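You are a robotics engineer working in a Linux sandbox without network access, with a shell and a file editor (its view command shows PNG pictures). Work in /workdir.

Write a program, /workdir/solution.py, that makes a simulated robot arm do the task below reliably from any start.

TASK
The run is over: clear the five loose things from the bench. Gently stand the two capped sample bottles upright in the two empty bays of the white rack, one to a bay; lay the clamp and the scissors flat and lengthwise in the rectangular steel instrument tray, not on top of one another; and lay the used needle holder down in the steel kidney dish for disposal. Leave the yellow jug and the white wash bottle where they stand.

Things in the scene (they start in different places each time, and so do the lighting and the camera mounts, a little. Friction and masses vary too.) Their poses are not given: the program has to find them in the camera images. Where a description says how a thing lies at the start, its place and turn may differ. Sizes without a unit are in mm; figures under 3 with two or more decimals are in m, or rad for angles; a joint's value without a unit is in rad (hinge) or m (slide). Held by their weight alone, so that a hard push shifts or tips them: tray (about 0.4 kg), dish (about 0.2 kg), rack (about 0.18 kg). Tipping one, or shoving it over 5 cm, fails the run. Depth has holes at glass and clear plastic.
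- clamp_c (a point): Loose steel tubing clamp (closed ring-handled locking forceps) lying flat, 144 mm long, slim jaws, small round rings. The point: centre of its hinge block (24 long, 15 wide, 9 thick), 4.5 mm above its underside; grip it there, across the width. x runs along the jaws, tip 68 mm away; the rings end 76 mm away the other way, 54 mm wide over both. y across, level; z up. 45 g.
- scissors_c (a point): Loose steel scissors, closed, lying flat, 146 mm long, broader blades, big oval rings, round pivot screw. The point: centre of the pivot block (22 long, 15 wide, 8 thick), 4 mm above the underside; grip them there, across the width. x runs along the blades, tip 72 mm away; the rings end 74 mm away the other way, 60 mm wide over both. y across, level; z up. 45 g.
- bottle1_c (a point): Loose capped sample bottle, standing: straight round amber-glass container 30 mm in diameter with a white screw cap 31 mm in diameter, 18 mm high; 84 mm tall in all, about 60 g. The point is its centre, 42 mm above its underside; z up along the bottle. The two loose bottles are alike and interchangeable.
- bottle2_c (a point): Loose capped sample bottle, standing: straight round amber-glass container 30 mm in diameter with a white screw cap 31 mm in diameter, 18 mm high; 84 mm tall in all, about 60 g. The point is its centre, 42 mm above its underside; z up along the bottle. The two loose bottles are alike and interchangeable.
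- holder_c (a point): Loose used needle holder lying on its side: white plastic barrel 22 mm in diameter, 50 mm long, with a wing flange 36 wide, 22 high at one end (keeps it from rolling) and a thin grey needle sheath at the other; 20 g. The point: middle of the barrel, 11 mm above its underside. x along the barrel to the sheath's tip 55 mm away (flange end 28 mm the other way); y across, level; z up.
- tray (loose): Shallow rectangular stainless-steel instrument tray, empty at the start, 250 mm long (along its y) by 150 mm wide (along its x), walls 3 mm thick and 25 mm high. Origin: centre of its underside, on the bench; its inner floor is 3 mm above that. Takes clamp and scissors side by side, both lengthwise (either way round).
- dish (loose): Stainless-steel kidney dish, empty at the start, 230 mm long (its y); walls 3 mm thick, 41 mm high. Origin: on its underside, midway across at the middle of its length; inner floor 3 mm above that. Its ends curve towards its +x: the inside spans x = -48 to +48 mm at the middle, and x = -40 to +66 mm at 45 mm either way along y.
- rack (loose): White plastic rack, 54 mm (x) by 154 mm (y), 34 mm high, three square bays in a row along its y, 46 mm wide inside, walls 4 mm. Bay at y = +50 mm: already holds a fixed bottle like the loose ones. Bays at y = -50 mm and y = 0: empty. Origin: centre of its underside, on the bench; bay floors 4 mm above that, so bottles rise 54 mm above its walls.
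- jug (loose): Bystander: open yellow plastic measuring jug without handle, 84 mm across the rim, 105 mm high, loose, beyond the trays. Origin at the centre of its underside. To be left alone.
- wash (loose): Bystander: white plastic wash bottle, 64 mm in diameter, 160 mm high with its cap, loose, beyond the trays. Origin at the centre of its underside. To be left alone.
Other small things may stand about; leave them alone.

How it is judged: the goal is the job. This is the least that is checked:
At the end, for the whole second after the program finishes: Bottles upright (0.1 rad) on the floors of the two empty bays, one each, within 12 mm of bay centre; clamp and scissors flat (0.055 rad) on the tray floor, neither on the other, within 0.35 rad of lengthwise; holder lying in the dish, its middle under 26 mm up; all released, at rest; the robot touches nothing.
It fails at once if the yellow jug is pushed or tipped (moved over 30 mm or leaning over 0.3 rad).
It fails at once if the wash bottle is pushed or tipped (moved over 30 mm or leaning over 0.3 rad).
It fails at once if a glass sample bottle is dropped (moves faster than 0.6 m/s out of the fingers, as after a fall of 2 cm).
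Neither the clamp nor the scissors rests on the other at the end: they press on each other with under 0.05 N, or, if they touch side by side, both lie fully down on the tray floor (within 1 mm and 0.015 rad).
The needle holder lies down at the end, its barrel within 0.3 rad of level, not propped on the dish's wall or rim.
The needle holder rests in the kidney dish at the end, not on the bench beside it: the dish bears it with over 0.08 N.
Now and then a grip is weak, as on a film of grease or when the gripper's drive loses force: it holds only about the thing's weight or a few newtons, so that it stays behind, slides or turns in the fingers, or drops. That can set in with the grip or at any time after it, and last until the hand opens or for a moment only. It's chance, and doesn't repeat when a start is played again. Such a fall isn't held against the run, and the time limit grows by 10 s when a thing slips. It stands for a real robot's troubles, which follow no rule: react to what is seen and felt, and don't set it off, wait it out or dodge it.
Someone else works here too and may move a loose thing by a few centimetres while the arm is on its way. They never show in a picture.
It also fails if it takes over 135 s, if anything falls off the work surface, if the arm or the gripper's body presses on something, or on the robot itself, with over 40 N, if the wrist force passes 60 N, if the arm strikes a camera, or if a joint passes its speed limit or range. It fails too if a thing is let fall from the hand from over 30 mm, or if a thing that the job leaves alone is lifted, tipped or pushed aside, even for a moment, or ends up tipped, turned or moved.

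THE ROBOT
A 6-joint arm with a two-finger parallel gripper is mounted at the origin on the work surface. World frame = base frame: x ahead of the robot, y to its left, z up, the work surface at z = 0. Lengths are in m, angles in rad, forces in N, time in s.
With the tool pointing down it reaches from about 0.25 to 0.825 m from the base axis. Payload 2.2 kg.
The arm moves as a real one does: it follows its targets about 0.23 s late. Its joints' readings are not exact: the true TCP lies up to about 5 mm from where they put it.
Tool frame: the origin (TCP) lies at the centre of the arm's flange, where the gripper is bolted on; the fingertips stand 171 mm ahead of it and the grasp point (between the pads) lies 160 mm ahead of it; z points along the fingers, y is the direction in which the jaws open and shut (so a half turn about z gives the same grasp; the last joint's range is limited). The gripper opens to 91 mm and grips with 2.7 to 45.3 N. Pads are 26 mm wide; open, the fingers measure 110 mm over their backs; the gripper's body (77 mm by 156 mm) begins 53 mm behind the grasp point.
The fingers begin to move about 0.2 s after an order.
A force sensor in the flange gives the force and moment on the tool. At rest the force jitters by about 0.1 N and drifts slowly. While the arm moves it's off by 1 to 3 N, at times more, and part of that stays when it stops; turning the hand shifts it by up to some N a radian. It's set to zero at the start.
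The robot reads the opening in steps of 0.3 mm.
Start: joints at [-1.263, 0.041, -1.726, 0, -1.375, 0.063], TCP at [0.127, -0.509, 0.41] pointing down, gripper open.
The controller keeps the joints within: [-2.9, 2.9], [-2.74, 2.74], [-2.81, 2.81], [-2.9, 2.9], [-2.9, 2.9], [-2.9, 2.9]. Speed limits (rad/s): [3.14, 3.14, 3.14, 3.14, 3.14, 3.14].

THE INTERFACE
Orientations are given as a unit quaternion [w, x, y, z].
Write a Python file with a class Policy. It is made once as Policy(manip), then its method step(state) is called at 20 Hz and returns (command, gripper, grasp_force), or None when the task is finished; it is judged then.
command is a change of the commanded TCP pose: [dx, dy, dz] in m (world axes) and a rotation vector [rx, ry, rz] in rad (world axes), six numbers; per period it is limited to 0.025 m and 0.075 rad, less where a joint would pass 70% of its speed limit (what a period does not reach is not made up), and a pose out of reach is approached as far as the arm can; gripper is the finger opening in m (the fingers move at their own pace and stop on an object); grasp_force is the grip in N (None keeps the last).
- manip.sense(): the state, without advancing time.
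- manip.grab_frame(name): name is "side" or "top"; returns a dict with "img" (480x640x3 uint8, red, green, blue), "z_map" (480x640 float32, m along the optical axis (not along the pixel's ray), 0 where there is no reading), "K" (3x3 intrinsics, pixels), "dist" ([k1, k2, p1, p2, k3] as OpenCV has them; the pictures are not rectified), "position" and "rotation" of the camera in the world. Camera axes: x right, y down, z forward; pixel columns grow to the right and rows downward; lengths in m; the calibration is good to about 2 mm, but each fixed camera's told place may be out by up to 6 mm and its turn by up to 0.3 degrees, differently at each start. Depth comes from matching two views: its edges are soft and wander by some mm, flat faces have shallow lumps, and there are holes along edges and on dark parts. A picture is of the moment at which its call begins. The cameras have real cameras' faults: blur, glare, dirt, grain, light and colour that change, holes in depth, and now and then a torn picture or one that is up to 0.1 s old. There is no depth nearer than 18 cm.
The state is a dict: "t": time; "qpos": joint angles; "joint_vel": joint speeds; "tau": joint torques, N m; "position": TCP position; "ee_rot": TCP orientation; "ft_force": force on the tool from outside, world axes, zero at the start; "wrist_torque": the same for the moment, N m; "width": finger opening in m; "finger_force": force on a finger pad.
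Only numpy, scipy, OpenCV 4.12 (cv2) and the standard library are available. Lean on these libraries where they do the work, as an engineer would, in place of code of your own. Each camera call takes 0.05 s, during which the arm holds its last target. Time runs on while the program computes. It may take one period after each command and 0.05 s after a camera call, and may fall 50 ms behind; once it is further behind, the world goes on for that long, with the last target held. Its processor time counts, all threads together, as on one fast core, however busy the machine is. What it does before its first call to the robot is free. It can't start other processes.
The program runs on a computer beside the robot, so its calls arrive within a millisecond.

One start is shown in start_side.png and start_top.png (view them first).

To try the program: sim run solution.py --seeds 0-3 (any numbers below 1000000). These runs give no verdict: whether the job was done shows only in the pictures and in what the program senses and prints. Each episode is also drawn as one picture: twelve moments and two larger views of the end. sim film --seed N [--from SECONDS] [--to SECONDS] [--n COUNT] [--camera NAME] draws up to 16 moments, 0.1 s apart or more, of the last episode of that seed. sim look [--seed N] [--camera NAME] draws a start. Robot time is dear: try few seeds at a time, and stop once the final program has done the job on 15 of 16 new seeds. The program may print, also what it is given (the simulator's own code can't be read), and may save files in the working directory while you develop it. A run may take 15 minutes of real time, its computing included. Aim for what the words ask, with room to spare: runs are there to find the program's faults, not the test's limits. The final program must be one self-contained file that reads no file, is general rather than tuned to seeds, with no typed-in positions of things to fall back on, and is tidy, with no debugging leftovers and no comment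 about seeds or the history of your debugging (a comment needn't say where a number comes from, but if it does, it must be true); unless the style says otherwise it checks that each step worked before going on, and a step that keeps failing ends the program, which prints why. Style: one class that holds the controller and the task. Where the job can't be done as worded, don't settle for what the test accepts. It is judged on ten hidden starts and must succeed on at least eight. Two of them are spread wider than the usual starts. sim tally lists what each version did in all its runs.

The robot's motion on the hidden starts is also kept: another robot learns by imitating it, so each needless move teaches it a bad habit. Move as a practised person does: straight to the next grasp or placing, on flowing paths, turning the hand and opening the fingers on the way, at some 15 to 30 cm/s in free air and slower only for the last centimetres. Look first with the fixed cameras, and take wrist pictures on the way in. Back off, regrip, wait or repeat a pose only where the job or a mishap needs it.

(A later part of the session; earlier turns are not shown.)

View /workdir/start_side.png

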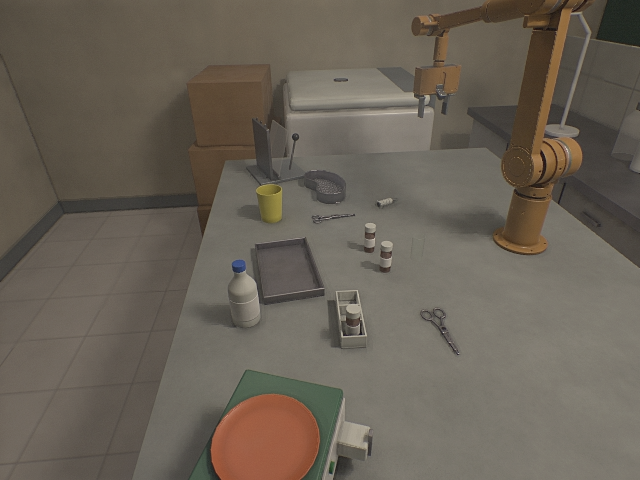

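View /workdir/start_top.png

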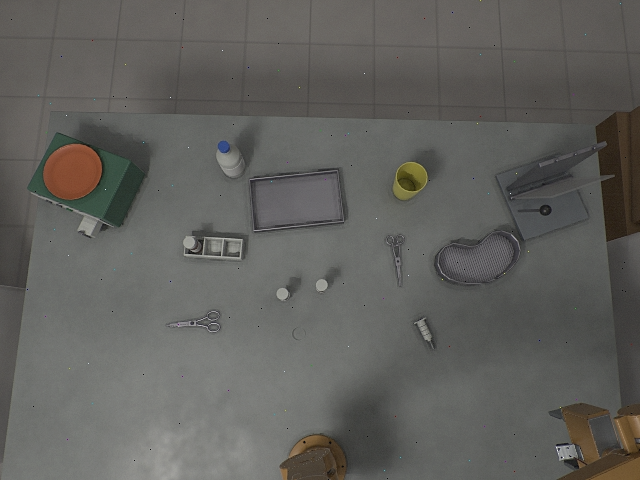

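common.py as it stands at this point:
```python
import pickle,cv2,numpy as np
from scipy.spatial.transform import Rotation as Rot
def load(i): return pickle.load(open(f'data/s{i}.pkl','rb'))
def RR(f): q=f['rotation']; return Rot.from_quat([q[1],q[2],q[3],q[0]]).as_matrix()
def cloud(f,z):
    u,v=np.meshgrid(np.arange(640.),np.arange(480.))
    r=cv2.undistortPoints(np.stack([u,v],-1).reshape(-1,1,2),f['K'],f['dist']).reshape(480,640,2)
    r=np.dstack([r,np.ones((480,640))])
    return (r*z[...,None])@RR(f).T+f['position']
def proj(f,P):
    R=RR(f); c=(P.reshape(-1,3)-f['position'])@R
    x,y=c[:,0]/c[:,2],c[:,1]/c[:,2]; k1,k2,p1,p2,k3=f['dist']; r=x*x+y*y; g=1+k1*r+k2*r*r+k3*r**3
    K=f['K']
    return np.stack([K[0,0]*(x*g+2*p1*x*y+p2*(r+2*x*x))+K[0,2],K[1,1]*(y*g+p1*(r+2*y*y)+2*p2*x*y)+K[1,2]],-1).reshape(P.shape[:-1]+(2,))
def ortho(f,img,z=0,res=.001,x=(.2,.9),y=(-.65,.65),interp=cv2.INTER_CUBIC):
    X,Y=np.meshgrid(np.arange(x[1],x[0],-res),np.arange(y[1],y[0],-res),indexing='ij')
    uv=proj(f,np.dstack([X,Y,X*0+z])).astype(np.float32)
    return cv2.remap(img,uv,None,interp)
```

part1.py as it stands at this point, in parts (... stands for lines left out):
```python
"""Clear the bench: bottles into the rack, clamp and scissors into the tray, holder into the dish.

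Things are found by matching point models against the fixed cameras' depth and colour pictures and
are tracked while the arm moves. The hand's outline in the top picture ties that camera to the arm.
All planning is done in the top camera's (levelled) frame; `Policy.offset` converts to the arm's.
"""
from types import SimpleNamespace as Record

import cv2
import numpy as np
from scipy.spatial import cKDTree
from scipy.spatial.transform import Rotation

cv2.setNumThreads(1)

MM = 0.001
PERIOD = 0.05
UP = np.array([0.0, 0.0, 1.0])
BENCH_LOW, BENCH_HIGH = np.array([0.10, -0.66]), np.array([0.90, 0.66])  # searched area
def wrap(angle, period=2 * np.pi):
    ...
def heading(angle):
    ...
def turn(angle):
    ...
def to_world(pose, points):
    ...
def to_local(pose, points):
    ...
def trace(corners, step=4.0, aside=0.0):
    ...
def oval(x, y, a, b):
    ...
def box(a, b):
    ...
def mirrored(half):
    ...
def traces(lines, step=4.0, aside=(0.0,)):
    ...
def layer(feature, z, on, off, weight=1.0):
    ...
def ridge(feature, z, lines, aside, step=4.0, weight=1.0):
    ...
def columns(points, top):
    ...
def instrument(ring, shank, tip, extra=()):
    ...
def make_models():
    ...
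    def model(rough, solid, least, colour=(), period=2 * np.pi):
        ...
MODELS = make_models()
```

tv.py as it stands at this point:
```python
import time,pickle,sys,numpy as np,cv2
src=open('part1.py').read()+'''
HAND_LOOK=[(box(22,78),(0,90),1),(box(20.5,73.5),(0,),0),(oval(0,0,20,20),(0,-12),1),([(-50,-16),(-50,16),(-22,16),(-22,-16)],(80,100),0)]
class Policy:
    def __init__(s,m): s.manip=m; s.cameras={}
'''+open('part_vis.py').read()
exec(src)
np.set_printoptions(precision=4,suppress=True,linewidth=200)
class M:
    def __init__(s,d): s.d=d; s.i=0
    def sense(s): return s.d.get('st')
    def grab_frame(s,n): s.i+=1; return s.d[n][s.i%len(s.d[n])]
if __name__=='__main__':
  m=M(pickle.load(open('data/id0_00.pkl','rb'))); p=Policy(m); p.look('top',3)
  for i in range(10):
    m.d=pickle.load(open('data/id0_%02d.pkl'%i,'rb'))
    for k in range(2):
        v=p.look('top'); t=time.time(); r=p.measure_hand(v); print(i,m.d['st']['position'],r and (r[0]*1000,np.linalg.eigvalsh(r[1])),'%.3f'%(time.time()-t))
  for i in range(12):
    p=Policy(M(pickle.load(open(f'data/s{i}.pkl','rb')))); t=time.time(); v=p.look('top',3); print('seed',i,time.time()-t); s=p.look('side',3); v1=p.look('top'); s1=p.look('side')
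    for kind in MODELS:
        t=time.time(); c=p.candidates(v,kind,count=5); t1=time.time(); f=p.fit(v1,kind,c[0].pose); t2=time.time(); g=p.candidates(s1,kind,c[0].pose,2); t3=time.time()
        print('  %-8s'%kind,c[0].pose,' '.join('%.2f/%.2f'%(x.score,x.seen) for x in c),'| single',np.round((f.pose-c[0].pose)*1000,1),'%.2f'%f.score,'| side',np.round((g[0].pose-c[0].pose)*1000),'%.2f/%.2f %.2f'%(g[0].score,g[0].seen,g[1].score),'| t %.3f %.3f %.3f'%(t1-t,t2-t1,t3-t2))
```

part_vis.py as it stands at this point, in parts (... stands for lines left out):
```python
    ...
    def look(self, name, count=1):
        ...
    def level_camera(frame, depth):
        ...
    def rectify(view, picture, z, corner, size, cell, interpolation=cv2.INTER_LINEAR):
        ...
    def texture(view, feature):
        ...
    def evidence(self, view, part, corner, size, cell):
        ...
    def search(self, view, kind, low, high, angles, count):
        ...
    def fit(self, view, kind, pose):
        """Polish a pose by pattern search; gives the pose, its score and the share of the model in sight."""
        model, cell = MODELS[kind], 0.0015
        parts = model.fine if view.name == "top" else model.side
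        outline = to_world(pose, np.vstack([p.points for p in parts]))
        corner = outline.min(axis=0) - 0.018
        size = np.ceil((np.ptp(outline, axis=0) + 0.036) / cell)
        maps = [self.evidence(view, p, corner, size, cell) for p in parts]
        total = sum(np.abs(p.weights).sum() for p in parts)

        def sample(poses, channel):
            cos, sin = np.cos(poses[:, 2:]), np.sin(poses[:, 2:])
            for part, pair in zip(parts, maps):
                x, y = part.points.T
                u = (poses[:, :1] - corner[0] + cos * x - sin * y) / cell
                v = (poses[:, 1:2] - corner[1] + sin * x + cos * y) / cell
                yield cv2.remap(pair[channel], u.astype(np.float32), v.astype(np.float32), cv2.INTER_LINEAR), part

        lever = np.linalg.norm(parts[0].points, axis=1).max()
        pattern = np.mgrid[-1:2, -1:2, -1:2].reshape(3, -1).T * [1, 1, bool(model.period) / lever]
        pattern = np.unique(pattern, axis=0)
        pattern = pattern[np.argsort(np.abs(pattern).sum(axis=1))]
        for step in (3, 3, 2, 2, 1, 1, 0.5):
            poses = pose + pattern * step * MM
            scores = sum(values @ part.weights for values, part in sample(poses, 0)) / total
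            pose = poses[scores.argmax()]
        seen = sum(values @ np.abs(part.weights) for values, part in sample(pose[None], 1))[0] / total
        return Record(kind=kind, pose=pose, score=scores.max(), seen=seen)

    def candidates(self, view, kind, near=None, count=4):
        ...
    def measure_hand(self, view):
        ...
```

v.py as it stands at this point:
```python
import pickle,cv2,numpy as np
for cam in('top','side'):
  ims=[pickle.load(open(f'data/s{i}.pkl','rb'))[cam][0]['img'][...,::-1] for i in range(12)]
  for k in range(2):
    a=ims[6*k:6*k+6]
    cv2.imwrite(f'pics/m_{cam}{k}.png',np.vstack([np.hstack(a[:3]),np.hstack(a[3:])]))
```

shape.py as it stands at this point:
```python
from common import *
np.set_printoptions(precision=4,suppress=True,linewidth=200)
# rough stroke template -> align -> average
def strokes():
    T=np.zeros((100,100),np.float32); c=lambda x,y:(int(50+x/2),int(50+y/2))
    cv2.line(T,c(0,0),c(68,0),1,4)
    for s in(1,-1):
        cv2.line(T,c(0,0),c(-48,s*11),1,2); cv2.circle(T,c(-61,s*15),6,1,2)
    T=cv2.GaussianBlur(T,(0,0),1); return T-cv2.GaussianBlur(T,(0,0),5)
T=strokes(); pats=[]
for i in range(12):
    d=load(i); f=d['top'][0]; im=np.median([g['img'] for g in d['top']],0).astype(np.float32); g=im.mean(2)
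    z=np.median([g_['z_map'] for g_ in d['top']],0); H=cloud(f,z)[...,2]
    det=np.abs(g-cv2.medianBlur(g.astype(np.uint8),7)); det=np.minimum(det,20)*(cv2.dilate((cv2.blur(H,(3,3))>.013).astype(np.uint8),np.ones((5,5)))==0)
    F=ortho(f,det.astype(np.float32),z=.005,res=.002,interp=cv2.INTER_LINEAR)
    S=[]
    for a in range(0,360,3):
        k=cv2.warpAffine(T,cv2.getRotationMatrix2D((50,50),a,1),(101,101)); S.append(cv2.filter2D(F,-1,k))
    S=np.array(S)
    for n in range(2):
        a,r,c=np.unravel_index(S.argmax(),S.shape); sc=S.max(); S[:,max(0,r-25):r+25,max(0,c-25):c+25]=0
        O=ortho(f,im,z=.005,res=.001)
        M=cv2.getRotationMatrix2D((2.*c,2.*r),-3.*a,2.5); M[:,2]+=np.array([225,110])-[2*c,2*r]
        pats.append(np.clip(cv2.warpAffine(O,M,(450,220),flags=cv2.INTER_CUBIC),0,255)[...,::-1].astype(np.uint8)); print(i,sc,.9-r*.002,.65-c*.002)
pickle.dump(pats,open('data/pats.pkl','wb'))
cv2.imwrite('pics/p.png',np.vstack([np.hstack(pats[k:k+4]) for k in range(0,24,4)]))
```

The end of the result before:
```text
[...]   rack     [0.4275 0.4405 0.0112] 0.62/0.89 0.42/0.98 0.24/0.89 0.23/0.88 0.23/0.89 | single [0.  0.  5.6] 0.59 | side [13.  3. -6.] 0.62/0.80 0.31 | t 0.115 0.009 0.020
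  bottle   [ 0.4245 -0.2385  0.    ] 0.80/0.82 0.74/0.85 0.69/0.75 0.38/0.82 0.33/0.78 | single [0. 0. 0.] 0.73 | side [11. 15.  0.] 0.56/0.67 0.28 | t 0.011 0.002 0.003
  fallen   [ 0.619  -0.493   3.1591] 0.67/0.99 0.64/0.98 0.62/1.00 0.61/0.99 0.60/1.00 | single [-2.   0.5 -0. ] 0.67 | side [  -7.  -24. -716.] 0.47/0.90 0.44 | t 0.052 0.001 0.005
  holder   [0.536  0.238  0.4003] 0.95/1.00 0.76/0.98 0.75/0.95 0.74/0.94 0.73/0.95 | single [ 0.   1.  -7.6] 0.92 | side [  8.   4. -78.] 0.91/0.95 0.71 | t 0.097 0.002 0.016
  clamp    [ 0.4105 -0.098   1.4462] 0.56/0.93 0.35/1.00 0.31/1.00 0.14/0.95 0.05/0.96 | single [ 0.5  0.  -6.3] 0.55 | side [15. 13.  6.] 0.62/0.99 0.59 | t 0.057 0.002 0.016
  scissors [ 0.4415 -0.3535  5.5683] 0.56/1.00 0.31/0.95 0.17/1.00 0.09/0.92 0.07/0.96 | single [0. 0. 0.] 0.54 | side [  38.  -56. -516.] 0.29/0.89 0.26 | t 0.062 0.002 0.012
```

```bash
cd /workdir; cat > lag.py <<'E'
from common import *
from scipy.optimize import least_squares
from scipy.signal import lfilter
np.set_printoptions(precision=4,suppress=True,linewidth=200)
L=pickle.load(open('data/id0_log.pkl','rb'))
k=np.round(np.array([l['t'] for l in L])/.05).astype(int); P=np.array([l['position'] for l in L]); C=np.array([l['cp'] for l in L])
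U=C[np.searchsorted(k,np.arange(k[-1]+1),side='right')-1]
m=k<380
A=np.stack([U[np.maximum(k-j,0)] for j in range(1,16)],-1)[m].reshape(-1,15)
def resp(x):
    h=np.zeros(15);h[0]=1
    h=lfilter([1-x[0],x[0]],[1],h)
    for a in x[1:]: h=lfilter([1-a],[1,-a],h)
    return h/h.sum()
for x0 in([.5,.6,.5],[.5,.6,.5,.3]):
    r=least_squares(lambda x:A@resp(x)-P[m].ravel(),x0); print(r.x,r.fun.std(),abs(r.fun).max(),resp(r.x))
D=np.diff(np.eye(15),2,axis=0)*.05
h=np.linalg.lstsq(np.vstack([A,D]),np.r_[P[m].ravel(),np.zeros(13)],rcond=None)[0]; print(h,h.sum(),np.std(A@h-P[m].ravel()))
LL=L[::4]
def fk(q,a):
    R=np.eye(3);p=np.zeros(3)
    for ax,s,qq,off in zip('zyyzyz',[1,1,-1,1,-1,1],q,[[0,0,a[0]],[0,0,a[1]],[0,a[2],a[3]],[0,a[4],0],[0,0,a[5]],[0,0,0]]):
        R=R@Rot.from_euler(ax,s*qq).as_matrix(); p=p+R@np.array(off)
    return p,R
r=least_squares(lambda a:np.concatenate([fk(l['qpos'],a)[0]-l['position'] for l in LL]),[.2,.4,0,.4,0,.1]); print(r.x,abs(r.fun).max())
E
python3 lag.py
```

```text
[1.7366 0.7236 0.255 ] 0.001025880623596309 0.004969583540418709 [-0.154   0.2124  0.2362  0.192   0.1443  0.1058  0.0769  0.0557  0.0403  0.0292  0.0211  0.0153  0.0111  0.008   0.0058]
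[1.7255 0.724  0.1488 0.1475] 0.0010259210641495023 0.004969755328914749 [-0.1475  0.2003  0.2392  0.1944  0.145   0.1057  0.0767  0.0556  0.0402  0.0291  0.0211  0.0153  0.0111  0.008   0.0058]
[ 0.0004  0.0739  0.1352  0.1727  0.1813  0.1636  0.1275  0.083   0.04    0.0057 -0.0149 -0.0195 -0.0083  0.0153  0.0456] 1.0015492811980082 0.0010154605171701927
[ 0.2488  0.3915  0.0109  0.5179 -0.0437  0.1293] 8.111600280358289e-11
```

```bash
cd /workdir; cat > part2.py <<'E'

# ---------------------------------------------------------------- the hand and the arm

REACH = 0.171  # flange to fingertips
OPEN = 0.09
# Prisms (outline, two depths along the tool, orange or not), drawn in this order for the top camera.
HAND_LOOK = [(box(22, 78), (0, 90), 1), (box(20.5, 73.5), (0,), 0), (oval(0, 0, 20, 20), (0, -12), 1),
             ([(-50, -16), (-50, 16), (-22, 16), (-22, -16)], (80, 100), 0)]
# Boxes (centre, half sizes) about the fingertips: body, bracket, wrist.
HAND_BOXES = np.array([[(0, 0, -117.5), (23, 78, 53.5)], [(-38, 0, -85), (18, 20, 21)],
                       [(0, 0, -260), (45, 45, 90)]]) * MM
# How much the targets of the last periods, oldest first, count in the arm's present pose.
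LAG = np.array([0.02, 0.04, 0.083, 0.128, 0.164, 0.181, 0.173, 0.135, 0.074, 0.002])

CRUISE, CREEP = 0.28, 0.012  # m/s
MARGIN = 0.02  # room kept round hand and load in transit
TRIES = 5

# Per kind: width between the pads, opening on approach, grip force, fingertip height, where it belongs.
GRIPS = {
    "bottle": Record(width=0.031, opening=0.07, force=16, height=0.054, home="rack"),
    "fallen": Record(width=0.030, opening=0.06, force=25, height=0.008, home=None),
    "holder": Record(width=0.022, opening=0.055, force=14, height=0.004, home="dish"),
    "clamp": Record(width=0.015, opening=0.05, force=25, height=0.001, home="tray"),
    "scissors": Record(width=0.015, opening=0.05, force=25, height=0.001, home="tray"),
}
INSTRUMENTS = ("clamp", "scissors")
FLOORS = {"rack": 0.004, "tray": 0.003, "dish": 0.003}
BAYS = np.array([(0, -0.05), (0, 0), (0, 0.05)])  # the last one holds the fixed bottle


def yawed(angle):
    return Rotation.from_rotvec(angle * UP)


def pointing_down(yaw, pitch=0.0):
    return Rotation.from_euler("ZYX", [yaw, pitch, np.pi])


def joint_angles(tips, rotations):
    """Approximate inverse kinematics (elbow up), good enough to respect ranges and speeds."""
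    upper, fore, shoulder, aside = 0.3915, 0.5179, 0.2488, 0.033
    tool = rotations.as_matrix().reshape(-1, 3, 3)
    x, y, z = (np.reshape(tips, (-1, 3)) - (REACH + 0.1293) * tool[:, :, 2] - shoulder * UP).T
    out = np.sqrt(np.maximum(x * x + y * y - aside ** 2, 1e-4))
    base = np.arctan2(y, x) + np.arctan2(aside, out)
    elbow = np.arccos(np.clip((out ** 2 + z ** 2 - upper ** 2 - fore ** 2) / (2 * upper * fore), -1, 1))
    lean = np.arctan2(out, z) - np.arctan2(fore * np.sin(elbow), upper + fore * np.cos(elbow))
    wrist = Rotation.from_euler("ZY", np.c_[base, lean + elbow]).as_matrix().transpose(0, 2, 1) @ tool
    return np.c_[base, lean, -elbow, np.arctan2(wrist[:, 1, 2], wrist[:, 0, 2]),
                 -np.arccos(np.clip(wrist[:, 2, 2], -1, 1)), np.arctan2(-wrist[:, 2, 1], wrist[:, 2, 0])]


def ease(share):
    share = np.clip(share, 0, 1)
    return share * share * (3 - 2 * share)


class Policy:
    """The task is a generator that yields one command per period."""

    def __init__(self, manip):
        self.manip = manip
        self.cameras = {}
        self.things = []
        self.clutter = np.zeros((0, 3))  # columns (x, y, top) of everything that is to be left alone
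        self.sightings = []  # of the hand: (place, shift, weight matrix)
        self.bench_level = 0.0  # height at which the arm reports the fingertips on the bench
        self.load = None  # the thing in the hand and its grasp
        self.opening, self.force = OPEN, 15.0
        self.velocity = np.zeros(3)
        self.side_turn = False
        self.program = None

    def step(self, state):
        self.state = state
        if self.program is None:
            self.flange, self.rotation = np.array(state["position"]), self.hand()[1]
            self.sent = [(self.flange, self.rotation)] * len(LAG)
            self.sent_at = state["t"] - PERIOD
            self.program = self.task()
        return next(self.program, None)

    def report(self, text):
        print(f"{self.state['t']:6.1f} s  {text}")

E
cat > part_scene.py <<'E'
    # ------------------------------------------------------------ what is where

    def named(self, kind):
        return next(t for t in self.things if t.kind == kind)

    def loose(self):
        return [t for t in self.things if t.kind in GRIPS]

    def holding(self, thing):
        return self.load is not None and self.load.thing is thing

    @staticmethod
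    def outline(thing):
        solid = MODELS[thing.kind].solid
        return np.c_[to_world(thing.pose, solid[:, :2]), solid[:, 2]]

    def obstacles(self, without=None):
        return np.vstack([self.clutter] + [self.outline(t) for t in self.things
                                           if t is not without and not self.holding(t)])

    def believable(self, found, thing=None):
        """A good fit that is not just a view of some other thing already known."""
        if found.score < MODELS[found.kind].least:
            return False
        if found.kind in FLOORS:
            return True
        centre = found.pose[:2]
        for other in self.things:
            if other is thing or other.lost or self.holding(other):
                continue
            if other.kind == "rack":
                if np.linalg.norm(to_world(other.pose, BAYS[2]) - centre) < 0.025:
                    return False
            elif other.kind in GRIPS and np.linalg.norm(other.pose[:2] - centre) < 0.022:
                return False
        walls = np.vstack([self.clutter] + [self.outline(t) for t in self.things if t.kind in FLOORS])
        return found.kind in INSTRUMENTS or np.linalg.norm(walls[:, :2] - centre, axis=1).min() > 0.011

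    def find(self, view, kinds, thing=None):
        """The best believable fit of any of these kinds on the whole bench, or None."""
        fits = [f for kind in kinds for f in self.candidates(view, kind, count=14 if kind in INSTRUMENTS else 6)]
        return max((f for f in fits if self.believable(f, thing)), key=lambda f: f.score, default=None)

    def survey(self):
        """First look: find every thing, and map whatever else stands about. False if one is missing."""
        top = self.look("top", 3)
        for kind in ("tray", "dish", "rack", "bottle", "bottle", "holder", "scissors", "clamp"):
            found = self.find(top, [kind])
            if found is None:
                self.report(f"cannot find the {kind}")
                return False
            self.things.append(Record(kind=kind, pose=found.pose, score=found.score, seen=found.seen, side=None,
                                      lost=False, doubts=0, checked=True, tries=0, moves=0))
        self.map_clutter(top)
        self.learn_side(self.things)
        return True

    def map_clutter(self, view):
        """Raised things that no model explains, and glassware, which shows as holes in the depth."""
        arm = cv2.dilate((view.height > 0.22).astype(np.uint8), np.ones((13, 13))) > 0
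        raised = cv2.erode((view.height > 0.012).astype(np.uint8), np.ones((2, 2))) > 0
        holes = (view.depth == 0).astype(np.float32)
        glass = (holes > 0) & (cv2.boxFilter(holes, -1, (15, 15), normalize=False) > 5)
        height = np.where(glass, 0.05, view.height)
        keep = (raised | glass) & ~arm
        rays = view.camera.rays[keep]
        points = view.camera.place + rays * ((height[keep] - view.camera.place[2]) / rays[:, 2])[:, None]
        known = np.vstack([self.outline(t) for t in self.things if t.kind not in INSTRUMENTS])
        distance, nearest = cKDTree(known[:, :2]).query(points[:, :2])
        points[glass[keep], 2] = 0.1
        points = points[(distance > 0.014 + 0.2 * known[nearest, 2])
                        & np.all((points[:, :2] > BENCH_LOW) & (points[:, :2] < BENCH_HIGH), axis=1)]
        points = points[np.argsort(-points[:, 2])]
        self.clutter = points[np.unique(np.round(points[:, :2] / 0.008), axis=0, return_index=True)[1]]

    def learn_side(self, things):
        """Note how things look to the side camera, which has to watch them once the arm hides them."""
        view = self.look("side")
        if self.side_shift is None:
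            shifts = [self.fit(view, t.kind, t.pose).pose - t.pose for t in things if t.kind in FLOORS]
            self.side_shift = np.median(shifts, axis=0) * [1, 0.7, 0]
        for thing in things:
            found = self.fit(view, thing.kind, self.fit(view, thing.kind, thing.pose + self.side_shift).pose)
            clear = found.score > 0.25 and found.seen > 0.5
            thing.side = Record(bias=found.pose - thing.pose, score=found.score, seen=found.seen) if clear else None

    def shift(self, thing, pose):
        """Believe a new pose; a container takes its contents along."""
        if np.linalg.norm(pose[:2] - thing.pose[:2]) > 0.01 and thing.checked:
            self.report(f"the {thing.kind} has moved by {np.round((pose - thing.pose)[:2] / MM)} mm")
            thing.moves += 1
        for item in self.loose():
            if GRIPS[item.kind].home == thing.kind and self.at_home(item):
                item.pose = np.r_[to_world(pose, to_local(thing.pose, item.pose[:2])),
                                  item.pose[2] + pose[2] - thing.pose[2]]
        thing.pose = pose

    def track(self, view, thing):
        """Update a thing from one picture. False if too little of its place is in sight."""
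        top = view.name == "top"
        usual = thing if top else thing.side
        bias = 0 if top or usual is None else usual.bias
        if usual is None:
            return False
        found = self.fit(view, thing.kind, thing.pose + bias)
        if found.seen < 0.85 * usual.seen:
            return False
        if found.score < 0.8 * usual.score:
            others = self.candidates(view, thing.kind, thing.pose + bias, 3)
            others = [f for f in others if f.score > found.score + 0.15 * usual.score
                      and (not top or self.believable(f, thing))]
            if others and others[0].score > (0.6 if top else 0.8) * usual.score:
                found = others[0]
        if found.score < (0.8 * MODELS[thing.kind].least if top else 0.5 * usual.score):
            thing.doubts += 1
            thing.lost = thing.lost or thing.doubts >= 2
            return True
        change = found.pose - bias - thing.pose
        size = np.linalg.norm(change[:2]) + 0.04 * abs(change[2]) * top
        if size > (0.004 if top else 0.015) or (top and not thing.checked):
            self.shift(thing, found.pose - bias)
        thing.doubts = 0
        if top:
            thing.checked, thing.lost = True, False
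        return True

    def watch(self, focus):
        """One picture on the way: from the top if it shows `focus`, else from top and side by turns."""
        if self.side_turn and focus is not None:
            self.side_turn = False
            self.track(self.look("side"), focus)
            return
        view = self.look("top")
        self.sight_hand(view)
        for thing in self.things:
            if not self.holding(thing) and not thing.lost:
                in_sight = self.track(view, thing)
                if thing is focus:
                    self.side_turn = not in_sight

    def at_home(self, thing):
        """Whether a thing, as last seen, is where and how the job wants it."""
        home = GRIPS[thing.kind].home
        if home is None or self.holding(thing):
            return False
        container = self.named(home)
        centre = to_local(container.pose, thing.pose[:2])
        if home == "rack":
            return np.abs(BAYS[:2] - centre).max(axis=1).min() < 0.012
        points = self.outline(thing)[:, :2]
        if home == "dish":
            rim = self.outline(container)[:, :2].astype(np.float32)
            return all(cv2.pointPolygonTest(rim, p, True) > 0.002 for p in points[::3].tolist())
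        other = next(t for t in self.loose() if t.kind in INSTRUMENTS and t is not thing)
        crossed = (other.tries <= thing.tries and not self.holding(other)
                   and cKDTree(self.outline(other)[:, :2]).query(points)[0].min() < 0.002)
        return (np.all(np.abs(to_local(container.pose, points)) < [0.073, 0.123]) and not crossed
                and abs(wrap(thing.pose[2] - container.pose[2] - np.pi / 2, np.pi)) < 0.25)

    # ------------------------------------------------------------ camera frame and arm frame

    def sight_hand(self, view):
        measured = self.measure_hand(view)
        if measured is not None:
            shift, sharpness = measured
            haste = np.abs(view.state["joint_vel"][:3]).max()
            self.sightings.append((view.state["position"][:2], shift, sharpness / (1 + (haste / 0.15) ** 2)))

    def offset(self, place):
        """What to add to a point of the top camera's frame to get the arm's reading for it."""
        shift = np.zeros(2)
        if self.sightings:
            places, shifts, weights = (np.array(column) for column in zip(*self.sightings))
            nearness = 1 / (1 + (np.linalg.norm(places - place[:2], axis=1) / 0.06) ** 2) ** 1.5
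            shift = np.median(shifts, axis=0)
            for _ in range(3):  # stale or torn pictures give outliers
                trust = nearness / (1 + (np.linalg.norm(shifts - shift, axis=1) / 0.003) ** 2)
                weighted = weights * trust[:, None, None]
                shift = np.linalg.solve(weighted.sum(axis=0), np.einsum("nij,nj->i", weighted, shifts))
        return np.r_[-shift, self.bench_level]

    def hand(self):
        """Fingertip position and tool rotation as the arm reports them."""
        rotation = Rotation.from_quat(np.roll(self.state["ee_rot"], -1))
        return self.state["position"] + REACH * rotation.apply(UP), rotation

    def target(self):
        """The commanded fingertip position."""
        return self.flange + REACH * self.rotation.apply(UP)

E
cat > part_plan.py <<'E'
    # ------------------------------------------------------------ planning

    def boxes(self, opening, loaded=False):
        """Boxes round the hand (and its load) as (rotation, centre, half sizes) in the fingertip frame."""
        boxes = [(np.eye(3), centre, half) for centre, half in HAND_BOXES]
        boxes.append((np.eye(3), np.array([0, 0, -0.032]), np.array([0.013, opening / 2 + 0.01, 0.032])))
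        if loaded:
            solid, grasp = MODELS[self.load.thing.kind].solid, self.load.grasp
            low, high = solid.min(axis=0) * [1, 1, 0], solid.max(axis=0)
            into_tool = grasp.rotation.inv()
            boxes.append((into_tool.as_matrix(), into_tool.apply((low + high) / 2 - grasp.tip), (high - low) / 2))
        return boxes

    @staticmethod
    def room(tips, rotations, boxes, obstacles):
        """For each hand pose, the least distance from the boxes to the obstacle columns."""
        tips = np.reshape(tips, (-1, 3))
        tool = np.broadcast_to(rotations.as_matrix(), (len(tips), 3, 3))
        span = 0.12 + 0.35 * np.linalg.norm(tool[:, :2, 2], axis=1).max()
        near = np.isfinite(cKDTree(tips[:, :2]).query(obstacles[:, :2], distance_upper_bound=span)[0])
        obstacles, least = obstacles[near], np.full(len(tips), 0.05)
        for axes, centre, half in boxes:
            frames, centres = tool @ axes, tips + tool @ centre
            lowest = (centres[:, 2] - np.abs(frames[:, 2]) @ half).min()
            apart = obstacles[obstacles[:, 2] > lowest - 0.03] - centres[:, None]
            apart[..., 2] = np.minimum(apart[..., 2], 0)
            outside = np.abs(apart @ frames) - half
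            distance = np.linalg.norm(np.maximum(outside, 0), axis=2) + np.minimum(outside.max(axis=2), 0)
            least = np.minimum(least, distance.min(axis=1, initial=1))
        return least

    @staticmethod
    def tightness(room):
        """Cost of little room, in metres of detour."""
        return 3 * (np.maximum(0.016 - room, 0) / 0.016) ** 2

    def grasps(self, thing):
        """Fingertip position and tool rotation in the thing's frame."""
        height = GRIPS[thing.kind].height
        if thing.kind == "bottle":
            across = self.named("rack").pose[2] - thing.pose[2]
            return [Record(tip=height * UP, rotation=pointing_down(across + k * np.pi / 8)) for k in range(16)]
        if thing.kind == "fallen":  # leaning towards the cap, to need less lean when it is stood up
            return [Record(tip=np.array([0.012, 0, height]), rotation=pointing_down(0, 0.45) * yawed(flip))
                    for flip in (0, np.pi)]
        return [Record(tip=np.array([0.001, 0, height]), rotation=pointing_down(flip)) for flip in (0, np.pi)]

    def sites(self, thing, grasp):
        """Poses a thing could be put down in: (container or None, pose in it, extra cost)."""
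        home = GRIPS[thing.kind].home
        if home is None:
            spots = [thing.pose[:2] + radius * heading(angle) for radius, angle in
                     [(0, 0)] + [(r, k * np.pi / 3) for r in (0.08, 0.18) for k in range(6)]]
            return [(None, np.r_[spot, np.arctan2(spot[1], spot[0]) + way], np.linalg.norm(spot - thing.pose[:2]))
                    for spot in spots if 0.33 < np.linalg.norm(spot) < 0.65 and spot[0] > 0.2
                    for way in (-2.2, -1.6, 1.6, 2.2)]
        container, ways = self.named(home), (-np.pi / 2, np.pi / 2)
        if home == "rack":
            taken = [to_local(container.pose, t.pose[:2]) for t in self.loose()
                     if t.kind == "bottle" and t is not thing and self.at_home(t)]
            x_axis = grasp.rotation.apply([1, 0, 0])
            return [(container, np.r_[bay, way - np.arctan2(x_axis[1], x_axis[0])], 0)
                    for bay in BAYS[:2] if all(abs(p[1] - bay[1]) > 0.025 for p in taken) for way in ways]
        if home == "dish":
            return [(container, np.r_[x, y - 0.013 * np.sign(way), way], abs(y) + abs(x - 0.003))
                    for x in (-0.012, 0.003) for y in (-0.03, 0, 0.03) for way in ways]
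        return [(container, np.r_[x, y, way], 1.5 * abs(y) + 10 * abs(abs(x) - 0.03))
                for x in (-0.03, -0.022, 0.022, 0.03) for y in (-0.032, -0.016, 0, 0.016, 0.032) for way in ways]

    def floor_under(self, place):
        tray = self.named("tray")
        return FLOORS["tray"] * np.all(np.abs(to_local(tray.pose, place[:2])) < [0.072, 0.122])

    def pick_pose(self, thing, grasp):
        frame = yawed(thing.pose[2])
        return np.r_[thing.pose[:2], self.floor_under(thing.pose)] + frame.apply(grasp.tip), frame * grasp.rotation

    @staticmethod
    def site_pose(site):
        container, pose = site[:2]
        return pose if container is None else np.r_[to_world(container.pose, pose[:2]), container.pose[2] + pose[2]]

    def place_pose(self, thing, grasp, site):
        pose = self.site_pose(site)
        frame = yawed(pose[2])
        origin = np.r_[pose[:2], self.floor_under(pose) if site[0] is None else FLOORS[site[0].kind]]
        if thing.kind == "fallen":
            frame = frame * Rotation.from_rotvec([0, -np.pi / 2, 0])
            origin = origin + 0.042 * UP - frame.apply(0.015 * UP)
        return origin + frame.apply(grasp.tip), frame * grasp.rotation

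    @staticmethod
    def strain(before, joints):
        """Cost of the hand's turn between joint angles, and of nearing a joint's end or a straight wrist."""
        twist = np.abs((joints[..., 5] - joints[..., 0]) - (before[..., 5] - before[..., 0]))
        awkward = (np.abs(joints[..., 5]) > 2.7) | (np.abs(joints[..., 3]) > 2.0) | (joints[..., 4] > -0.3)
        return 0.08 * twist + 0.03 * twist ** 2 + 20.0 * awkward

    def best_site(self, thing, grasp, joints):
        """The cheapest place for a thing held in this grasp, coming from these joint angles."""
        sites, obstacles = self.sites(thing, grasp), self.obstacles(without=thing)
        tips, rotations = zip(*(self.place_pose(thing, grasp, site) for site in sites))
        tips, rotations = np.array(tips), Rotation.concatenate(rotations)
        room = self.room(tips, rotations, self.boxes(GRIPS[thing.kind].width + 0.014), obstacles)
        solid = MODELS["bottle" if thing.kind == "fallen" else thing.kind].solid[::2, :2]
        gaps = cKDTree(obstacles[:, :2]).query([to_world(self.site_pose(s), solid) for s in sites])[0].min(axis=1)
        costs = (self.tightness(room) + self.strain(joints, joint_angles(tips, rotations))
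                 + [site[2] for site in sites])
        if thing.kind == "fallen":
            costs += self.tightness(gaps - 0.04) + 20 * (rotations.apply([1, 0, 0])[:, 2] > 0)  # bracket up
        elif thing.kind != "bottle":
            costs += self.tightness(gaps + 0.002)
        return sites[costs.argmin()], costs.min()

    def grasp_costs(self, thing, obstacles):
        """Per grasp: the opening to come in with and what lack of room costs."""
        grasps, grip = self.grasps(thing), GRIPS[thing.kind]
        tips, rotations = zip(*(self.pick_pose(thing, grasp) for grasp in grasps))
        tips, rotations = np.array(tips), Rotation.concatenate(rotations)
        openings = np.array([grip.opening, grip.width + 0.02])
        costs = np.array([self.tightness(self.room(tips, rotations, self.boxes(o), obstacles)) for o in openings])
        costs[1] += 0.1
        return grasps, openings[costs.argmin(axis=0)], costs.min(axis=0), joint_angles(tips, rotations)

    def choose(self, todo):
        """The next thing: a near one, unless it is hemmed in or would hem in another from the rack."""
        def crowding(thing, extra=np.zeros((0, 3))):
            return self.grasp_costs(thing, np.vstack([self.obstacles(without=thing), extra]))[2].min()

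        rack = self.named("rack")
        filled = np.vstack([self.outline(Record(kind="bottle", pose=np.r_[to_world(rack.pose, bay), 0]))
                            for bay in BAYS[:2]])
        now = [crowding(thing) for thing in todo]
        blocking = sum(crowding(t, filled) - c for t, c in zip(todo, now) if t.kind != "bottle")

        def route(order):
            place, length = self.target()[:2], 0
            for index in order:
                thing = todo[index]
                length += np.linalg.norm(thing.pose[:2] - place)
                place = self.named(GRIPS[thing.kind].home or "rack").pose[:2]
            return length + now[order[0]] + blocking * (todo[order[0]].kind == "bottle")

        return todo[min(permutations(range(len(todo))), key=route)[0]]

    def best_grasp(self, thing):
        """The grasp and opening that make picking and placing easiest."""
        grasps, openings, costs, joints = self.grasp_costs(thing, self.obstacles(without=thing))
        costs = costs + self.strain(np.array(self.state["qpos"]), joints)
        for index in np.argsort(costs)[6:]:
            costs[index] = np.inf
        for index in np.flatnonzero(np.isfinite(costs)):
            costs[index] += self.best_site(thing, grasps[index], joints[index])[1]
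        return grasps[costs.argmin()], openings[costs.argmin()]

    def route(self, goal, rotation, opening, straight):
        """A smooth arch from the commanded pose to a goal, entered from straight above; all in the camera frame.

        Gives closely spaced fingertip positions and rotations, and the length of the first, upright part.
        """
        start = self.target() - self.offset(self.target())
        boxes, obstacles = self.boxes(opening, self.load is not None), self.obstacles()

        def clear_lift(tip, turned, boxes, least):
            lifts = least + np.arange(0, 0.16, 0.008)
            tips = tip + lifts[:, None] * UP
            sag = self.load.grasp.tip[2] if self.load else 0
            free = (self.room(tips, turned, boxes, obstacles) > 0.6 * MARGIN) & (tips[:, 2] - sag > 0.012)
            return lifts[free.argmax()] if free.any() else 0.1

        rise = clear_lift(start, self.rotation, self.boxes(self.state["width"], self.load is not None), 0)
        first, last = start + rise * UP, goal + clear_lift(goal, rotation, boxes, straight) * UP

        # The hand swings the short way and twists the way that its last joint allows.
        joints = joint_angles([start, goal], Rotation.concatenate([self.rotation, rotation]))
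        swing = Rotation.align_vectors([rotation.apply(UP)], [self.rotation.apply(UP)])[0]
        expected = np.diff(joints[:, 5] - joints[:, 0])[0]
        twist = expected + wrap(((swing * self.rotation).inv() * rotation).as_rotvec()[2] - expected)

        def rotations(share):
            share = ease(share)[:, None]
            return Rotation.from_rotvec(share * swing.as_rotvec()) * self.rotation * yawed(share * twist)

        span = np.linalg.norm((last - first)[:2])
        share = np.linspace(0, 1, 121)
        for extra in np.arange(0, 0.2, 0.015):
            arch = min(0.12 * span + 0.005, 0.04) + extra
            lead = first + (arch + max(last[2] - first[2], 0) * 0.7) * UP
            if rise == 0 and extra < 0.03:  # already under way in free air
                lead = first + 0.25 * self.velocity + 0.1 * (last - first) + extra * UP
            corners = [first, lead, last + (arch + max(first[2] - last[2], 0) * 0.4) * UP, last]
            points = BSpline([0, 0, 0, 0.5, 1, 1, 1], corners, 2)(share)
            inward = np.maximum(1, 0.27 / np.linalg.norm(points[:, :2], axis=1))
            points[:, :2] *= inward[:, None]
            run = np.r_[0, np.cumsum(np.linalg.norm(np.diff(points, axis=0), axis=1))]
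            turned = rotations(run / run[-1] * 1.08)
            wanted = MARGIN * (0.5 + 0.5 * np.minimum(np.minimum(run, run[-1] - run) / 0.05, 1))
            if np.all(self.room(points[::5], turned[::5], boxes, obstacles) > wanted[::5]):
                break
        up, down = np.linspace(start, first, 30)[:-1], np.linspace(last, goal, 60)[1:]
        shares = np.r_[np.zeros(len(up)), run / run[-1] * 1.08, np.ones(len(down))]
        return np.vstack([up, points, down]), rotations(shares), rise

    def schedule(self, points, rotations, braking, end_speed):
        """Times at which to pass the points: as fast as speed, bends, joints and the arrival allow."""
        steps = np.diff(points, axis=0)
        length = np.maximum(np.linalg.norm(steps, axis=1), 1e-7)
        joints = np.unwrap(joint_angles(points, rotations), axis=0)
        turning = (rotations[1:] * rotations[:-1].inv()).magnitude()
        bend = np.linalg.norm(np.gradient(steps / length[:, None], axis=0), axis=1)
        pace = np.max([length / CRUISE, np.abs(np.diff(joints, axis=0)).max(axis=1) / 1.4, turning / 1.05,
                       np.sqrt(bend * length / 1.2)], axis=0)
        run = np.cumsum(length)
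        left = run[-1] - run + length / 2
        squared = np.minimum((length / pace) ** 2, end_speed ** 2 + 2 * braking * left + (2 * left) ** 2)
        squared = np.maximum(squared, 1e-5)
        gain = 2 * 0.8 * run  # accelerating at 0.8 m/s^2
        squared = np.minimum(np.minimum.accumulate(squared - gain), self.velocity @ self.velocity) + gain
        squared = np.minimum.accumulate((squared + gain)[::-1])[::-1] - gain
        return np.r_[0, np.cumsum(length / np.sqrt(np.maximum(squared, 1e-6)))]

    def viewpoint(self, things):
        """The nearest fingertip position from which the arm hides none of these from the top camera."""
        camera, tip = self.cameras["top"].place, self.target()
        spots = np.array([tip[:2] + r * heading(k * np.pi / 8) for r in np.arange(0, 0.5, 0.04) for k in range(16)])
        radius = np.linalg.norm(spots, axis=1)
        spots = spots[(radius > 0.29) & (radius < 0.62) & (spots[:, 0] > 0.12)]
        tips = np.c_[spots, np.full(len(spots), 0.15 + (0.05 if self.load else 0))]
        lean = joint_angles(tips, Rotation.concatenate([pointing_down(0)] * len(tips)))[:, 1:2]
        elbow = np.c_[spots / np.linalg.norm(spots, axis=1)[:, None] * 0.39 * np.sin(lean), 0.25 + 0.39 * np.cos(lean)]
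        wrist = tips + 0.3 * UP
        limbs = np.concatenate([np.linspace(tips + 0.07 * UP, wrist, 5), np.linspace(wrist, elbow, 12)])
        shadow = camera[:2] + (limbs[..., :2] - camera[:2]) * camera[2] / (camera[2] - limbs[..., 2:])
        girth = np.r_[0.1, 0.1, 0.1, 0.1, 0.15, 0.15, 0.1, np.full(10, 0.07)]
        points = np.vstack([self.outline(t)[::5, :2] for t in things])
        gap = (cKDTree(points).query(shadow)[0] - girth[:, None]).min(axis=0)
        return tips[np.argmin(np.linalg.norm(spots - tip[:2], axis=1) + 10 * np.maximum(self.berth - gap, 0))]

E
cat > part_move.py <<'E'
    # ------------------------------------------------------------ moving

    def command(self, tip, rotation=None):
        """The order that takes the target to a pose (arm frame), within the limits of one period."""
        rotation = self.rotation if rotation is None else rotation
        spin = (rotation * self.rotation.inv()).as_rotvec()
        spin *= min(1, 0.074 / max(np.linalg.norm(spin), 1e-9))
        before, idle = self.target(), max(round((self.state["t"] - self.sent_at) / PERIOD), 1)
        self.sent += [(self.flange, self.rotation)] * min(idle - 1, len(LAG))
        self.rotation = Rotation.from_rotvec(spin) * self.rotation
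        move = tip - REACH * self.rotation.apply(UP) - self.flange
        move *= min(1, 0.0248 / max(np.linalg.norm(move), 1e-9))
        self.flange = self.flange + move
        self.velocity += 0.6 * ((self.target() - before) / (idle * PERIOD) - self.velocity)
        self.sent, self.sent_at = (self.sent + [(self.flange, self.rotation)])[-len(LAG):], self.state["t"]
        return np.r_[move, spin], self.opening, self.force

    def trim(self):
        """Correct the remembered target by what the arm fails to follow, apart from its lag."""
        idle = min(max(round((self.state["t"] - self.sent_at) / PERIOD) - 1, 0), len(LAG))
        flanges, rotations = zip(*(self.sent + self.sent[-1:] * idle)[-len(LAG):])
        slack = 0.03 * np.linalg.norm(self.velocity)
        miss = self.state["position"] - LAG @ np.array(flanges)
        miss = 0.15 * np.sign(miss) * np.maximum(np.abs(miss) - slack - [0.0005, 0.0005, 0.002], 0)
        twist = (self.hand()[1] * Rotation.concatenate(rotations).mean(LAG).inv()).as_rotvec()
        twist = Rotation.from_rotvec(0.15 * np.sign(twist) * np.maximum(np.abs(twist) - 0.005 - 3 * slack, 0))
        self.sent = [(flange + miss, twist * rotation) for flange, rotation in self.sent]
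        self.flange, self.rotation = self.sent[-1]

    def hold(self, done, limit):
        """Stay put until `done()` or for `limit` seconds."""
        end = self.state["t"] + limit
        while not done() and self.state["t"] < end:
            yield self.command(self.target())

    def slipped(self):
        return self.load is not None and self.state["width"] < 0.5 * GRIPS[self.load.thing.kind].width

    def stop_short(self, back):
        """Take the target back to where the hand is, and `back` above that."""
        yield self.command(np.r_[self.target()[:2], self.hand()[0][2] + back])
        self.velocity = np.zeros(3)

    def travel(self, goal, opening=None, focus=None, straight=0.0, braking=0.3, end_speed=0.0):
        """Follow an arch to `goal()`, watching the bench on the way and following small corrections.

        Ends "there", or early: "moved" or "lost" (the focus), "slipped" (the load) or "blocked".
        """
        opening = self.opening if opening is None else opening
        planned, planned_rotation = goal()
        points, rotations, rise = self.route(planned, planned_rotation, max(opening, self.state["width"]), straight)
        times = self.schedule(points, rotations, braking, end_speed)
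        turned, base = Slerp(times, rotations), self.target() - points[0]
        moves = sum(t.moves for t in self.things)
        correction, forces, clock, count = np.zeros(4), [], 0.0, 0
        while clock < times[-1]:
            last_call = times[-1] - clock < 0.15
            if count % 3 == 1 and not last_call:
                over = focus is not None and self.hand()[0][2] > planned[2] + 0.035
                self.watch(focus if over else None)
                self.state = self.manip.sense()
            count += 1
            if self.slipped():
                return "slipped"
            if focus is not None and focus.lost:
                return "lost"
            if sum(t.moves for t in self.things) > moves:
                return "moved"
            forces.append(self.state["ft_force"][2])
            if len(forces) > 6 and self.velocity[2] < 0 and forces[-1] - np.median(forces[-9:-2]) > 7:
                self.resting_force = np.median(forces[-9:-2])
                yield from self.stop_short(0.003)
                return "blocked"
            self.trim()
            clock = min(clock + PERIOD * (1 if last_call else 4 / 3), times[-1])
            tip = np.array([np.interp(clock, times, axis) for axis in points.T])
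            if tip[2] >= points[0, 2] + rise - MM or clock > 0.5 * times[-1]:
                self.opening = opening
                now, now_rotation = goal()
                wanted = np.r_[now + self.offset(now) - planned - base,
                               (now_rotation * planned_rotation.inv()).as_rotvec()[2]]
                correction += np.clip(0.3 * (wanted - correction), [-0.002] * 3 + [-0.02], [0.002] * 3 + [0.02])
            yield self.command(tip + base + correction[:3], yawed(correction[3]) * turned(clock))
        self.resting_force = np.median(forces[-6:])
        return "there"

    def feel_down(self, lowest, touch=2.5):
        """Creep down until something pushes back or the fingertips reach `lowest`; True on contact."""
        forces = [self.resting_force] * 3
        while self.hand()[0][2] > lowest + self.bench_level and not self.slipped():
            force = self.state["ft_force"][2]
            if force - np.median(forces[-8:]) > touch:
                return True
            forces.append(force)
            tip = self.target()
            if tip[2] < lowest + self.bench_level - 0.008:
                break
            yield self.command(tip - CREEP * PERIOD * UP)
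        return False

    # ------------------------------------------------------------ the task

    def task(self):
        if not self.survey():
            return
        while True:
            todo = [t for t in self.loose() if not self.at_home(t) and t.tries < TRIES]
            unsure = [t for t in self.things if (t.lost or not t.checked) and t.tries < TRIES]
            lost = [t for t in unsure if t.lost and (t.kind in FLOORS or not self.at_home(t))]
            if lost or (unsure and not todo):
                yield from self.inspect(lost or unsure)
            elif todo and all(t.tries < TRIES for t in self.things if t.kind in FLOORS):
                yield from self.transfer(self.choose(todo))
            else:
                break
        yield from self.hold(lambda: np.abs(self.state["joint_vel"]).max() < 0.05, 1.0)
        failed = [t.kind for t in self.things if t.lost or (t.kind in GRIPS and not self.at_home(t))]
        self.report(f"giving up after {TRIES} tries on: {', '.join(failed)}" if failed else "all five things are put away")

    def inspect(self, things):
        """Move out of the top camera's way and find these things again."""
        self.berth = 0.12 if any(t.lost for t in things) else 0.02
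        tip = self.viewpoint(things)
        x_axis = self.rotation.apply([1, 0, 0] if self.rotation.apply(UP)[2] < -0.99 else [1, 0, 0])
        swept = np.arctan2(tip[1], tip[0]) - self.state["qpos"][0]
        yaw = np.arctan2(x_axis[1], x_axis[0]) + (swept if abs(self.state["qpos"][5] + swept) > 2.6 else 0)
        while (yield from self.travel(lambda: (tip, pointing_down(yaw)), braking=0.6)) == "moved":
            pass
        things = [t for t in things if t.lost or not t.checked]
        if not things:
            return
        yield from self.hold(lambda: np.linalg.norm(self.hand()[0] - self.target()) < 0.01, 0.5)
        view = self.look("top", 3)
        self.sight_hand(view)
        for thing in things:
            kinds = ("bottle", "fallen") if thing.kind in ("bottle", "fallen") else (thing.kind,)
            thing.lost, thing.checked = True, False
            self.track(view, thing)
            if thing.lost:
                found = self.find(view, kinds[:1], thing) or self.find(view, kinds[1:], thing)
                if found is None:
                    thing.tries += 1
                    self.report(f"cannot see the {thing.kind}")
                    continue
                thing.kind, thing.score, thing.seen = found.kind, found.score, found.seen
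                self.shift(thing, found.pose)
                thing.lost, thing.checked, thing.doubts = False, True, 0
        self.learn_side(things)

    def transfer(self, thing):
        if (yield from self.pick(thing)):
            yield from self.place(thing)

    def pick(self, thing):
        """Go to a thing and grip it. False if that failed; the thing is then marked for another look."""
        grip, outcome = GRIPS[thing.kind], "moved"
        hover = {"bottle": 0.0, "fallen": 0.0, "holder": 0.002}.get(thing.kind, 0.005)
        while outcome == "moved":
            grasp, opening = self.best_grasp(thing)

            def goal():
                tip, rotation = self.pick_pose(thing, grasp)
                return tip + hover * UP, rotation

            outcome = yield from self.travel(goal, opening, thing, 0.03, end_speed=CREEP * bool(hover))
        thing.tries += 1
        tip = self.pick_pose(thing, grasp)[0]
        if outcome == "there" and hover:
            touched = yield from self.feel_down(-0.008 if thing.kind in INSTRUMENTS else tip[2] + MM)
            level = self.hand()[0][2] - self.floor_under(tip)
            if touched and abs(level) < 0.0065:
                self.bench_level = level
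            if touched and level > 0.008:
                outcome = "blocked"
            yield from self.stop_short(0.001 * touched)
        if outcome != "there":
            self.report(f"reaching for the {thing.kind}: {outcome}")
            thing.lost = True
            return False

        yield from self.hold(lambda: np.linalg.norm(self.hand()[0] - self.target()) < 0.006, 0.5)
        self.opening, self.force = 0.0, grip.force
        yield self.command(self.target())
        yield self.command(self.target())
        self.sight_hand(self.look("top"))
        yield from self.hold(lambda: self.state["finger_force"] > 0.6 * grip.force or self.state["width"] < 0.003, 1.2)
        if not -0.004 < self.state["width"] - grip.width < 0.007 or self.state["finger_force"] < 0.3 * grip.force:
            self.report(f"no firm grip on the {thing.kind}: {self.state['width'] / MM:.0f} mm, "
                        f"{self.state['finger_force']:.0f} N")
            yield from self.release(opening)
            thing.lost = True
            return False

        # The pads centre the thing between them; along them it stays where it was.
        held_at = self.hand()[0] - self.offset(tip)
        along = grasp.rotation.apply([1, 0, 0]) * [1, 1, 0]
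        miss = yawed(-thing.pose[2]).apply(held_at - tip)
        grasp.tip = grasp.tip + along * (along @ miss) + miss[2] * UP
        self.load = Record(thing=thing, grasp=grasp)
        return True

    def release(self, opening):
        wide_enough = min(self.state["width"] + 0.004, opening - MM)
        self.opening, self.load = opening, None
        yield from self.hold(lambda: self.state["width"] > wide_enough, 1.0)

    def lower_onto(self, site):
        """Carry the load to a site and let it down until it rests. Gives the outcome, as `travel` does."""
        thing, grasp = self.load.thing, self.load.grasp

        def goal():
            tip, rotation = self.place_pose(thing, grasp, site)
            return tip + 0.005 * UP, rotation

        upright = thing.kind in ("bottle", "fallen")
        outcome = yield from self.travel(goal, None, site[0], 0.055 if upright else 0.02,
                                         0.12 if upright else 0.25, CREEP)
        level = self.place_pose(thing, grasp, site)[0][2]
        if outcome == "there":
            yield from self.feel_down(level - 0.012)
            yield from self.stop_short(0.0)
        elif outcome == "blocked" and self.hand()[0][2] - self.bench_level - level < 0.02:
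            outcome = "there"  # it hangs lower in the fingers than it was gripped
        return "slipped" if self.slipped() else outcome

    def place(self, thing):
        """Put the load where it belongs, or failing that back where it came from."""
        grip, grasp = GRIPS[thing.kind], self.load.grasp
        for _ in range(TRIES):
            site = self.best_site(thing, grasp, np.array(self.state["qpos"]))[0]
            outcome = yield from self.lower_onto(site)
            if outcome in ("there", "slipped"):
                break
            if outcome != "moved":
                self.report(f"placing the {thing.kind}: {outcome}")
                if site[0] is None:
                    continue
                before, site[0].checked = site[0].pose, False
                yield from self.inspect([site[0]])
                if site[0].lost or np.linalg.norm(site[0].pose[:2] - before[:2]) < 0.004 and outcome == "blocked":
                    break
        while outcome not in ("there", "slipped") and thing.tries < TRIES:
            site = (None, thing.pose)
            outcome = yield from self.lower_onto(site)
            thing.tries += outcome == "blocked"
        thing.checked, thing.side = False, None
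        if outcome == "slipped":
            self.report(f"the {thing.kind} slipped out")
            thing.pose, thing.lost = np.r_[self.hand()[0][:2], thing.pose[2]], True
            self.opening, self.load = grip.opening, None
            return
        thing.pose = self.site_pose(site)
        if thing.kind == "fallen":
            thing.kind = "bottle"
        yield from self.release(grip.width + 0.014)
E
cat > build.sh <<'E'
cat part1.py part2.py part_vis.py part_scene.py part_plan.py part_move.py > solution.py
cat solution.py devtail.py > dev.py
E
python3 - <<'E'
s=open('part1.py').read()
s=s.replace("from types import","from itertools import permutations\nfrom types import").replace("from scipy.spatial import cKDTree","from scipy.interpolate import BSpline\nfrom scipy.spatial import cKDTree").replace("import Rotation","import Rotation, Slerp")
open('part1.py','w').write(s)
s=open('part2.py').read()
s=s.replace("        self.side_turn = False\n","        self.side_turn = False\n        self.side_shift = None\n        self.resting_force = 0.0\n")
open('part2.py','w').write(s)
s=open('part_vis.py').read()
old=s[s.index("        pattern = np.mgrid"):s.index("            scores = sum(")]
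s=s.replace(old,'''        for step, reach in ((2.5, 2), (1.5, 1), (1, 1), (1, 1), (0.5, 1)):
            turns = reach if model.period else 0
            pattern = np.mgrid[-reach:reach + 1, -reach:reach + 1, -turns:turns + 1].reshape(3, -1).T
            poses = pose + pattern[np.argsort(np.abs(pattern).sum(axis=1))] * [1, 1, 1 / lever] * step * MM
''')
open('part_vis.py','w').write(s)
E
cat > devtail.py <<'E'

import time, os, pickle
_Base = Policy
class Policy(_Base):
    def __init__(s, m):
        super().__init__(m); s.dir='/workdir/runs/%d'%time.time_ns(); os.makedirs(s.dir); s.lf=open(s.dir+'/log.pkl','wb'); s.n=0
    def step(s, st):
        t=time.process_time(); r=super().step(st)
        pickle.dump(dict(st,tip=s.hand()[0],cmd=s.target(),open=s.opening,cpu=time.process_time()-t,load=s.load and s.load.thing.kind,
            things=[(x.kind,x.pose,x.lost,x.checked) for x in s.things]),s.lf); s.lf.flush()
        if r is None:
            pickle.dump(s.sightings,open(s.dir+'/sight.pkl','wb')); print(s.dir)
            for x in s.loose():
                h=GRIPS[x.kind].home
                if h: c=s.named(h); print('   ',x.kind,np.round(to_local(c.pose,x.pose[:2])*1000,1),'%.2f'%wrap(x.pose[2]-c.pose[2]))
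        return r
    def look(s,name,count=1):
        v=super().look(name,count); s.n+=1
        pickle.dump(dict(name=name,st=v.state,img=v.image,depth=v.depth,cam={k:x for k,x in vars(v.camera).items() if k!='rays'}),open(s.dir+'/f%06.2f_%s.pkl'%(v.state['t'],name),'wb'))
        return v
    def feel_down(s,lowest,*a):
        r=yield from super().feel_down(lowest,*a); s.report('feel %s z=%.1f lowest %.1f level %.1f off %s'%(r,s.hand()[0][2]*1000,lowest*1000,s.bench_level*1000,np.round(s.offset(s.target())*1000,1))); return r
    def pick(s,t):
        s.report('pick %s %s'%(t.kind,np.round(t.pose,3))); r=yield from super().pick(t); s.report('  w %.1f f %.1f tip %s'%(s.state['width']*1000,s.state['finger_force'],s.load and np.round(s.load.grasp.tip*1000,1))); return r
E
sh build.sh; cat > off.py <<'E'
import pickle,sys,time,glob,numpy as np,cv2
from solution import *
np.set_printoptions(precision=3,suppress=True,linewidth=200)
st0=pickle.load(open('data/id0_log.pkl','rb'))[0]
class M:
    def __init__(s,d): s.d=d; s.i=0
    def sense(s): return st0
    def grab_frame(s,n): s.i+=1; return s.d[n][s.i%len(s.d[n])]
def setup(i):
    p=Policy(M(pickle.load(open(f'data/s{i}.pkl','rb')))); p.task=lambda:iter([]); p.step(st0); return p
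if __name__=='__main__':
  L=pickle.load(open('data/id0_log.pkl','rb'))
  for l in L[::80]+L[-1:]:
    R=Rotation.from_quat(np.roll(l['ee_rot'],-1)); print(l['qpos'],joint_angles(l['position']+REACH*R.apply(UP),R))
  ims=[]
  for i in map(int,sys.argv[1:]):
    p=setup(i); t=time.time(); ok=p.survey(); print('seed',i,ok,'%.2f'%(time.time()-t),len(p.clutter))
    im=np.ascontiguousarray(p.manip.d['top'][0]['img'][...,::-1]); c=p.cameras['top']; im=cv2.resize(im,None,fx=1.5,fy=1.5)
    for P,col in [(p.clutter,(0,0,255))]+[(p.outline(x),(0,255,0)) for x in p.things]:
        u=((P-c.place)@c.rotation)@c.K.T; u=u[:,:2]/u[:,2:]
        for a,b in np.round((u+.5)*1.5-.5).astype(int):
            if 0<=b<720 and 0<=a<960: im[b,a]=col
    ims.append(im[170:620,100:860])
    for x in p.things:
        s=''
        if x.kind in GRIPS:
            t=time.time(); g,o=p.best_grasp(x); dt=time.time()-t; tip,R=p.pick_pose(x,g); room=p.room(tip,R,p.boxes(o),p.obstacles(without=x))
            site,cost=p.best_site(x,g,joint_angles(tip,R)[0]); t2,R2=p.place_pose(x,g,site); room2=p.room(t2,R2,p.boxes(GRIPS[x.kind].width+.014),p.obstacles(without=x))
            s='open %.3f room %.3f site %s room %.3f cost %.2f dt %.3f'%(o,room[0],site[1],room2[0],cost,dt)
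        print('  %-8s'%x.kind,x.pose,'%.2f'%x.score,x.side and (np.round(x.side.bias*1000),round(float(x.side.score),2)),s)
    t=time.time(); print(p.choose(p.loose()).kind,time.time()-t)
  while len(ims)%3: ims.append(ims[0]*0)
  cv2.imwrite('pics/p.png',np.vstack([np.hstack(ims[k:k+3]) for k in range(0,len(ims),3)]))
E
OMP_NUM_THREADS=1 python3 off.py $(seq 0 11)
```

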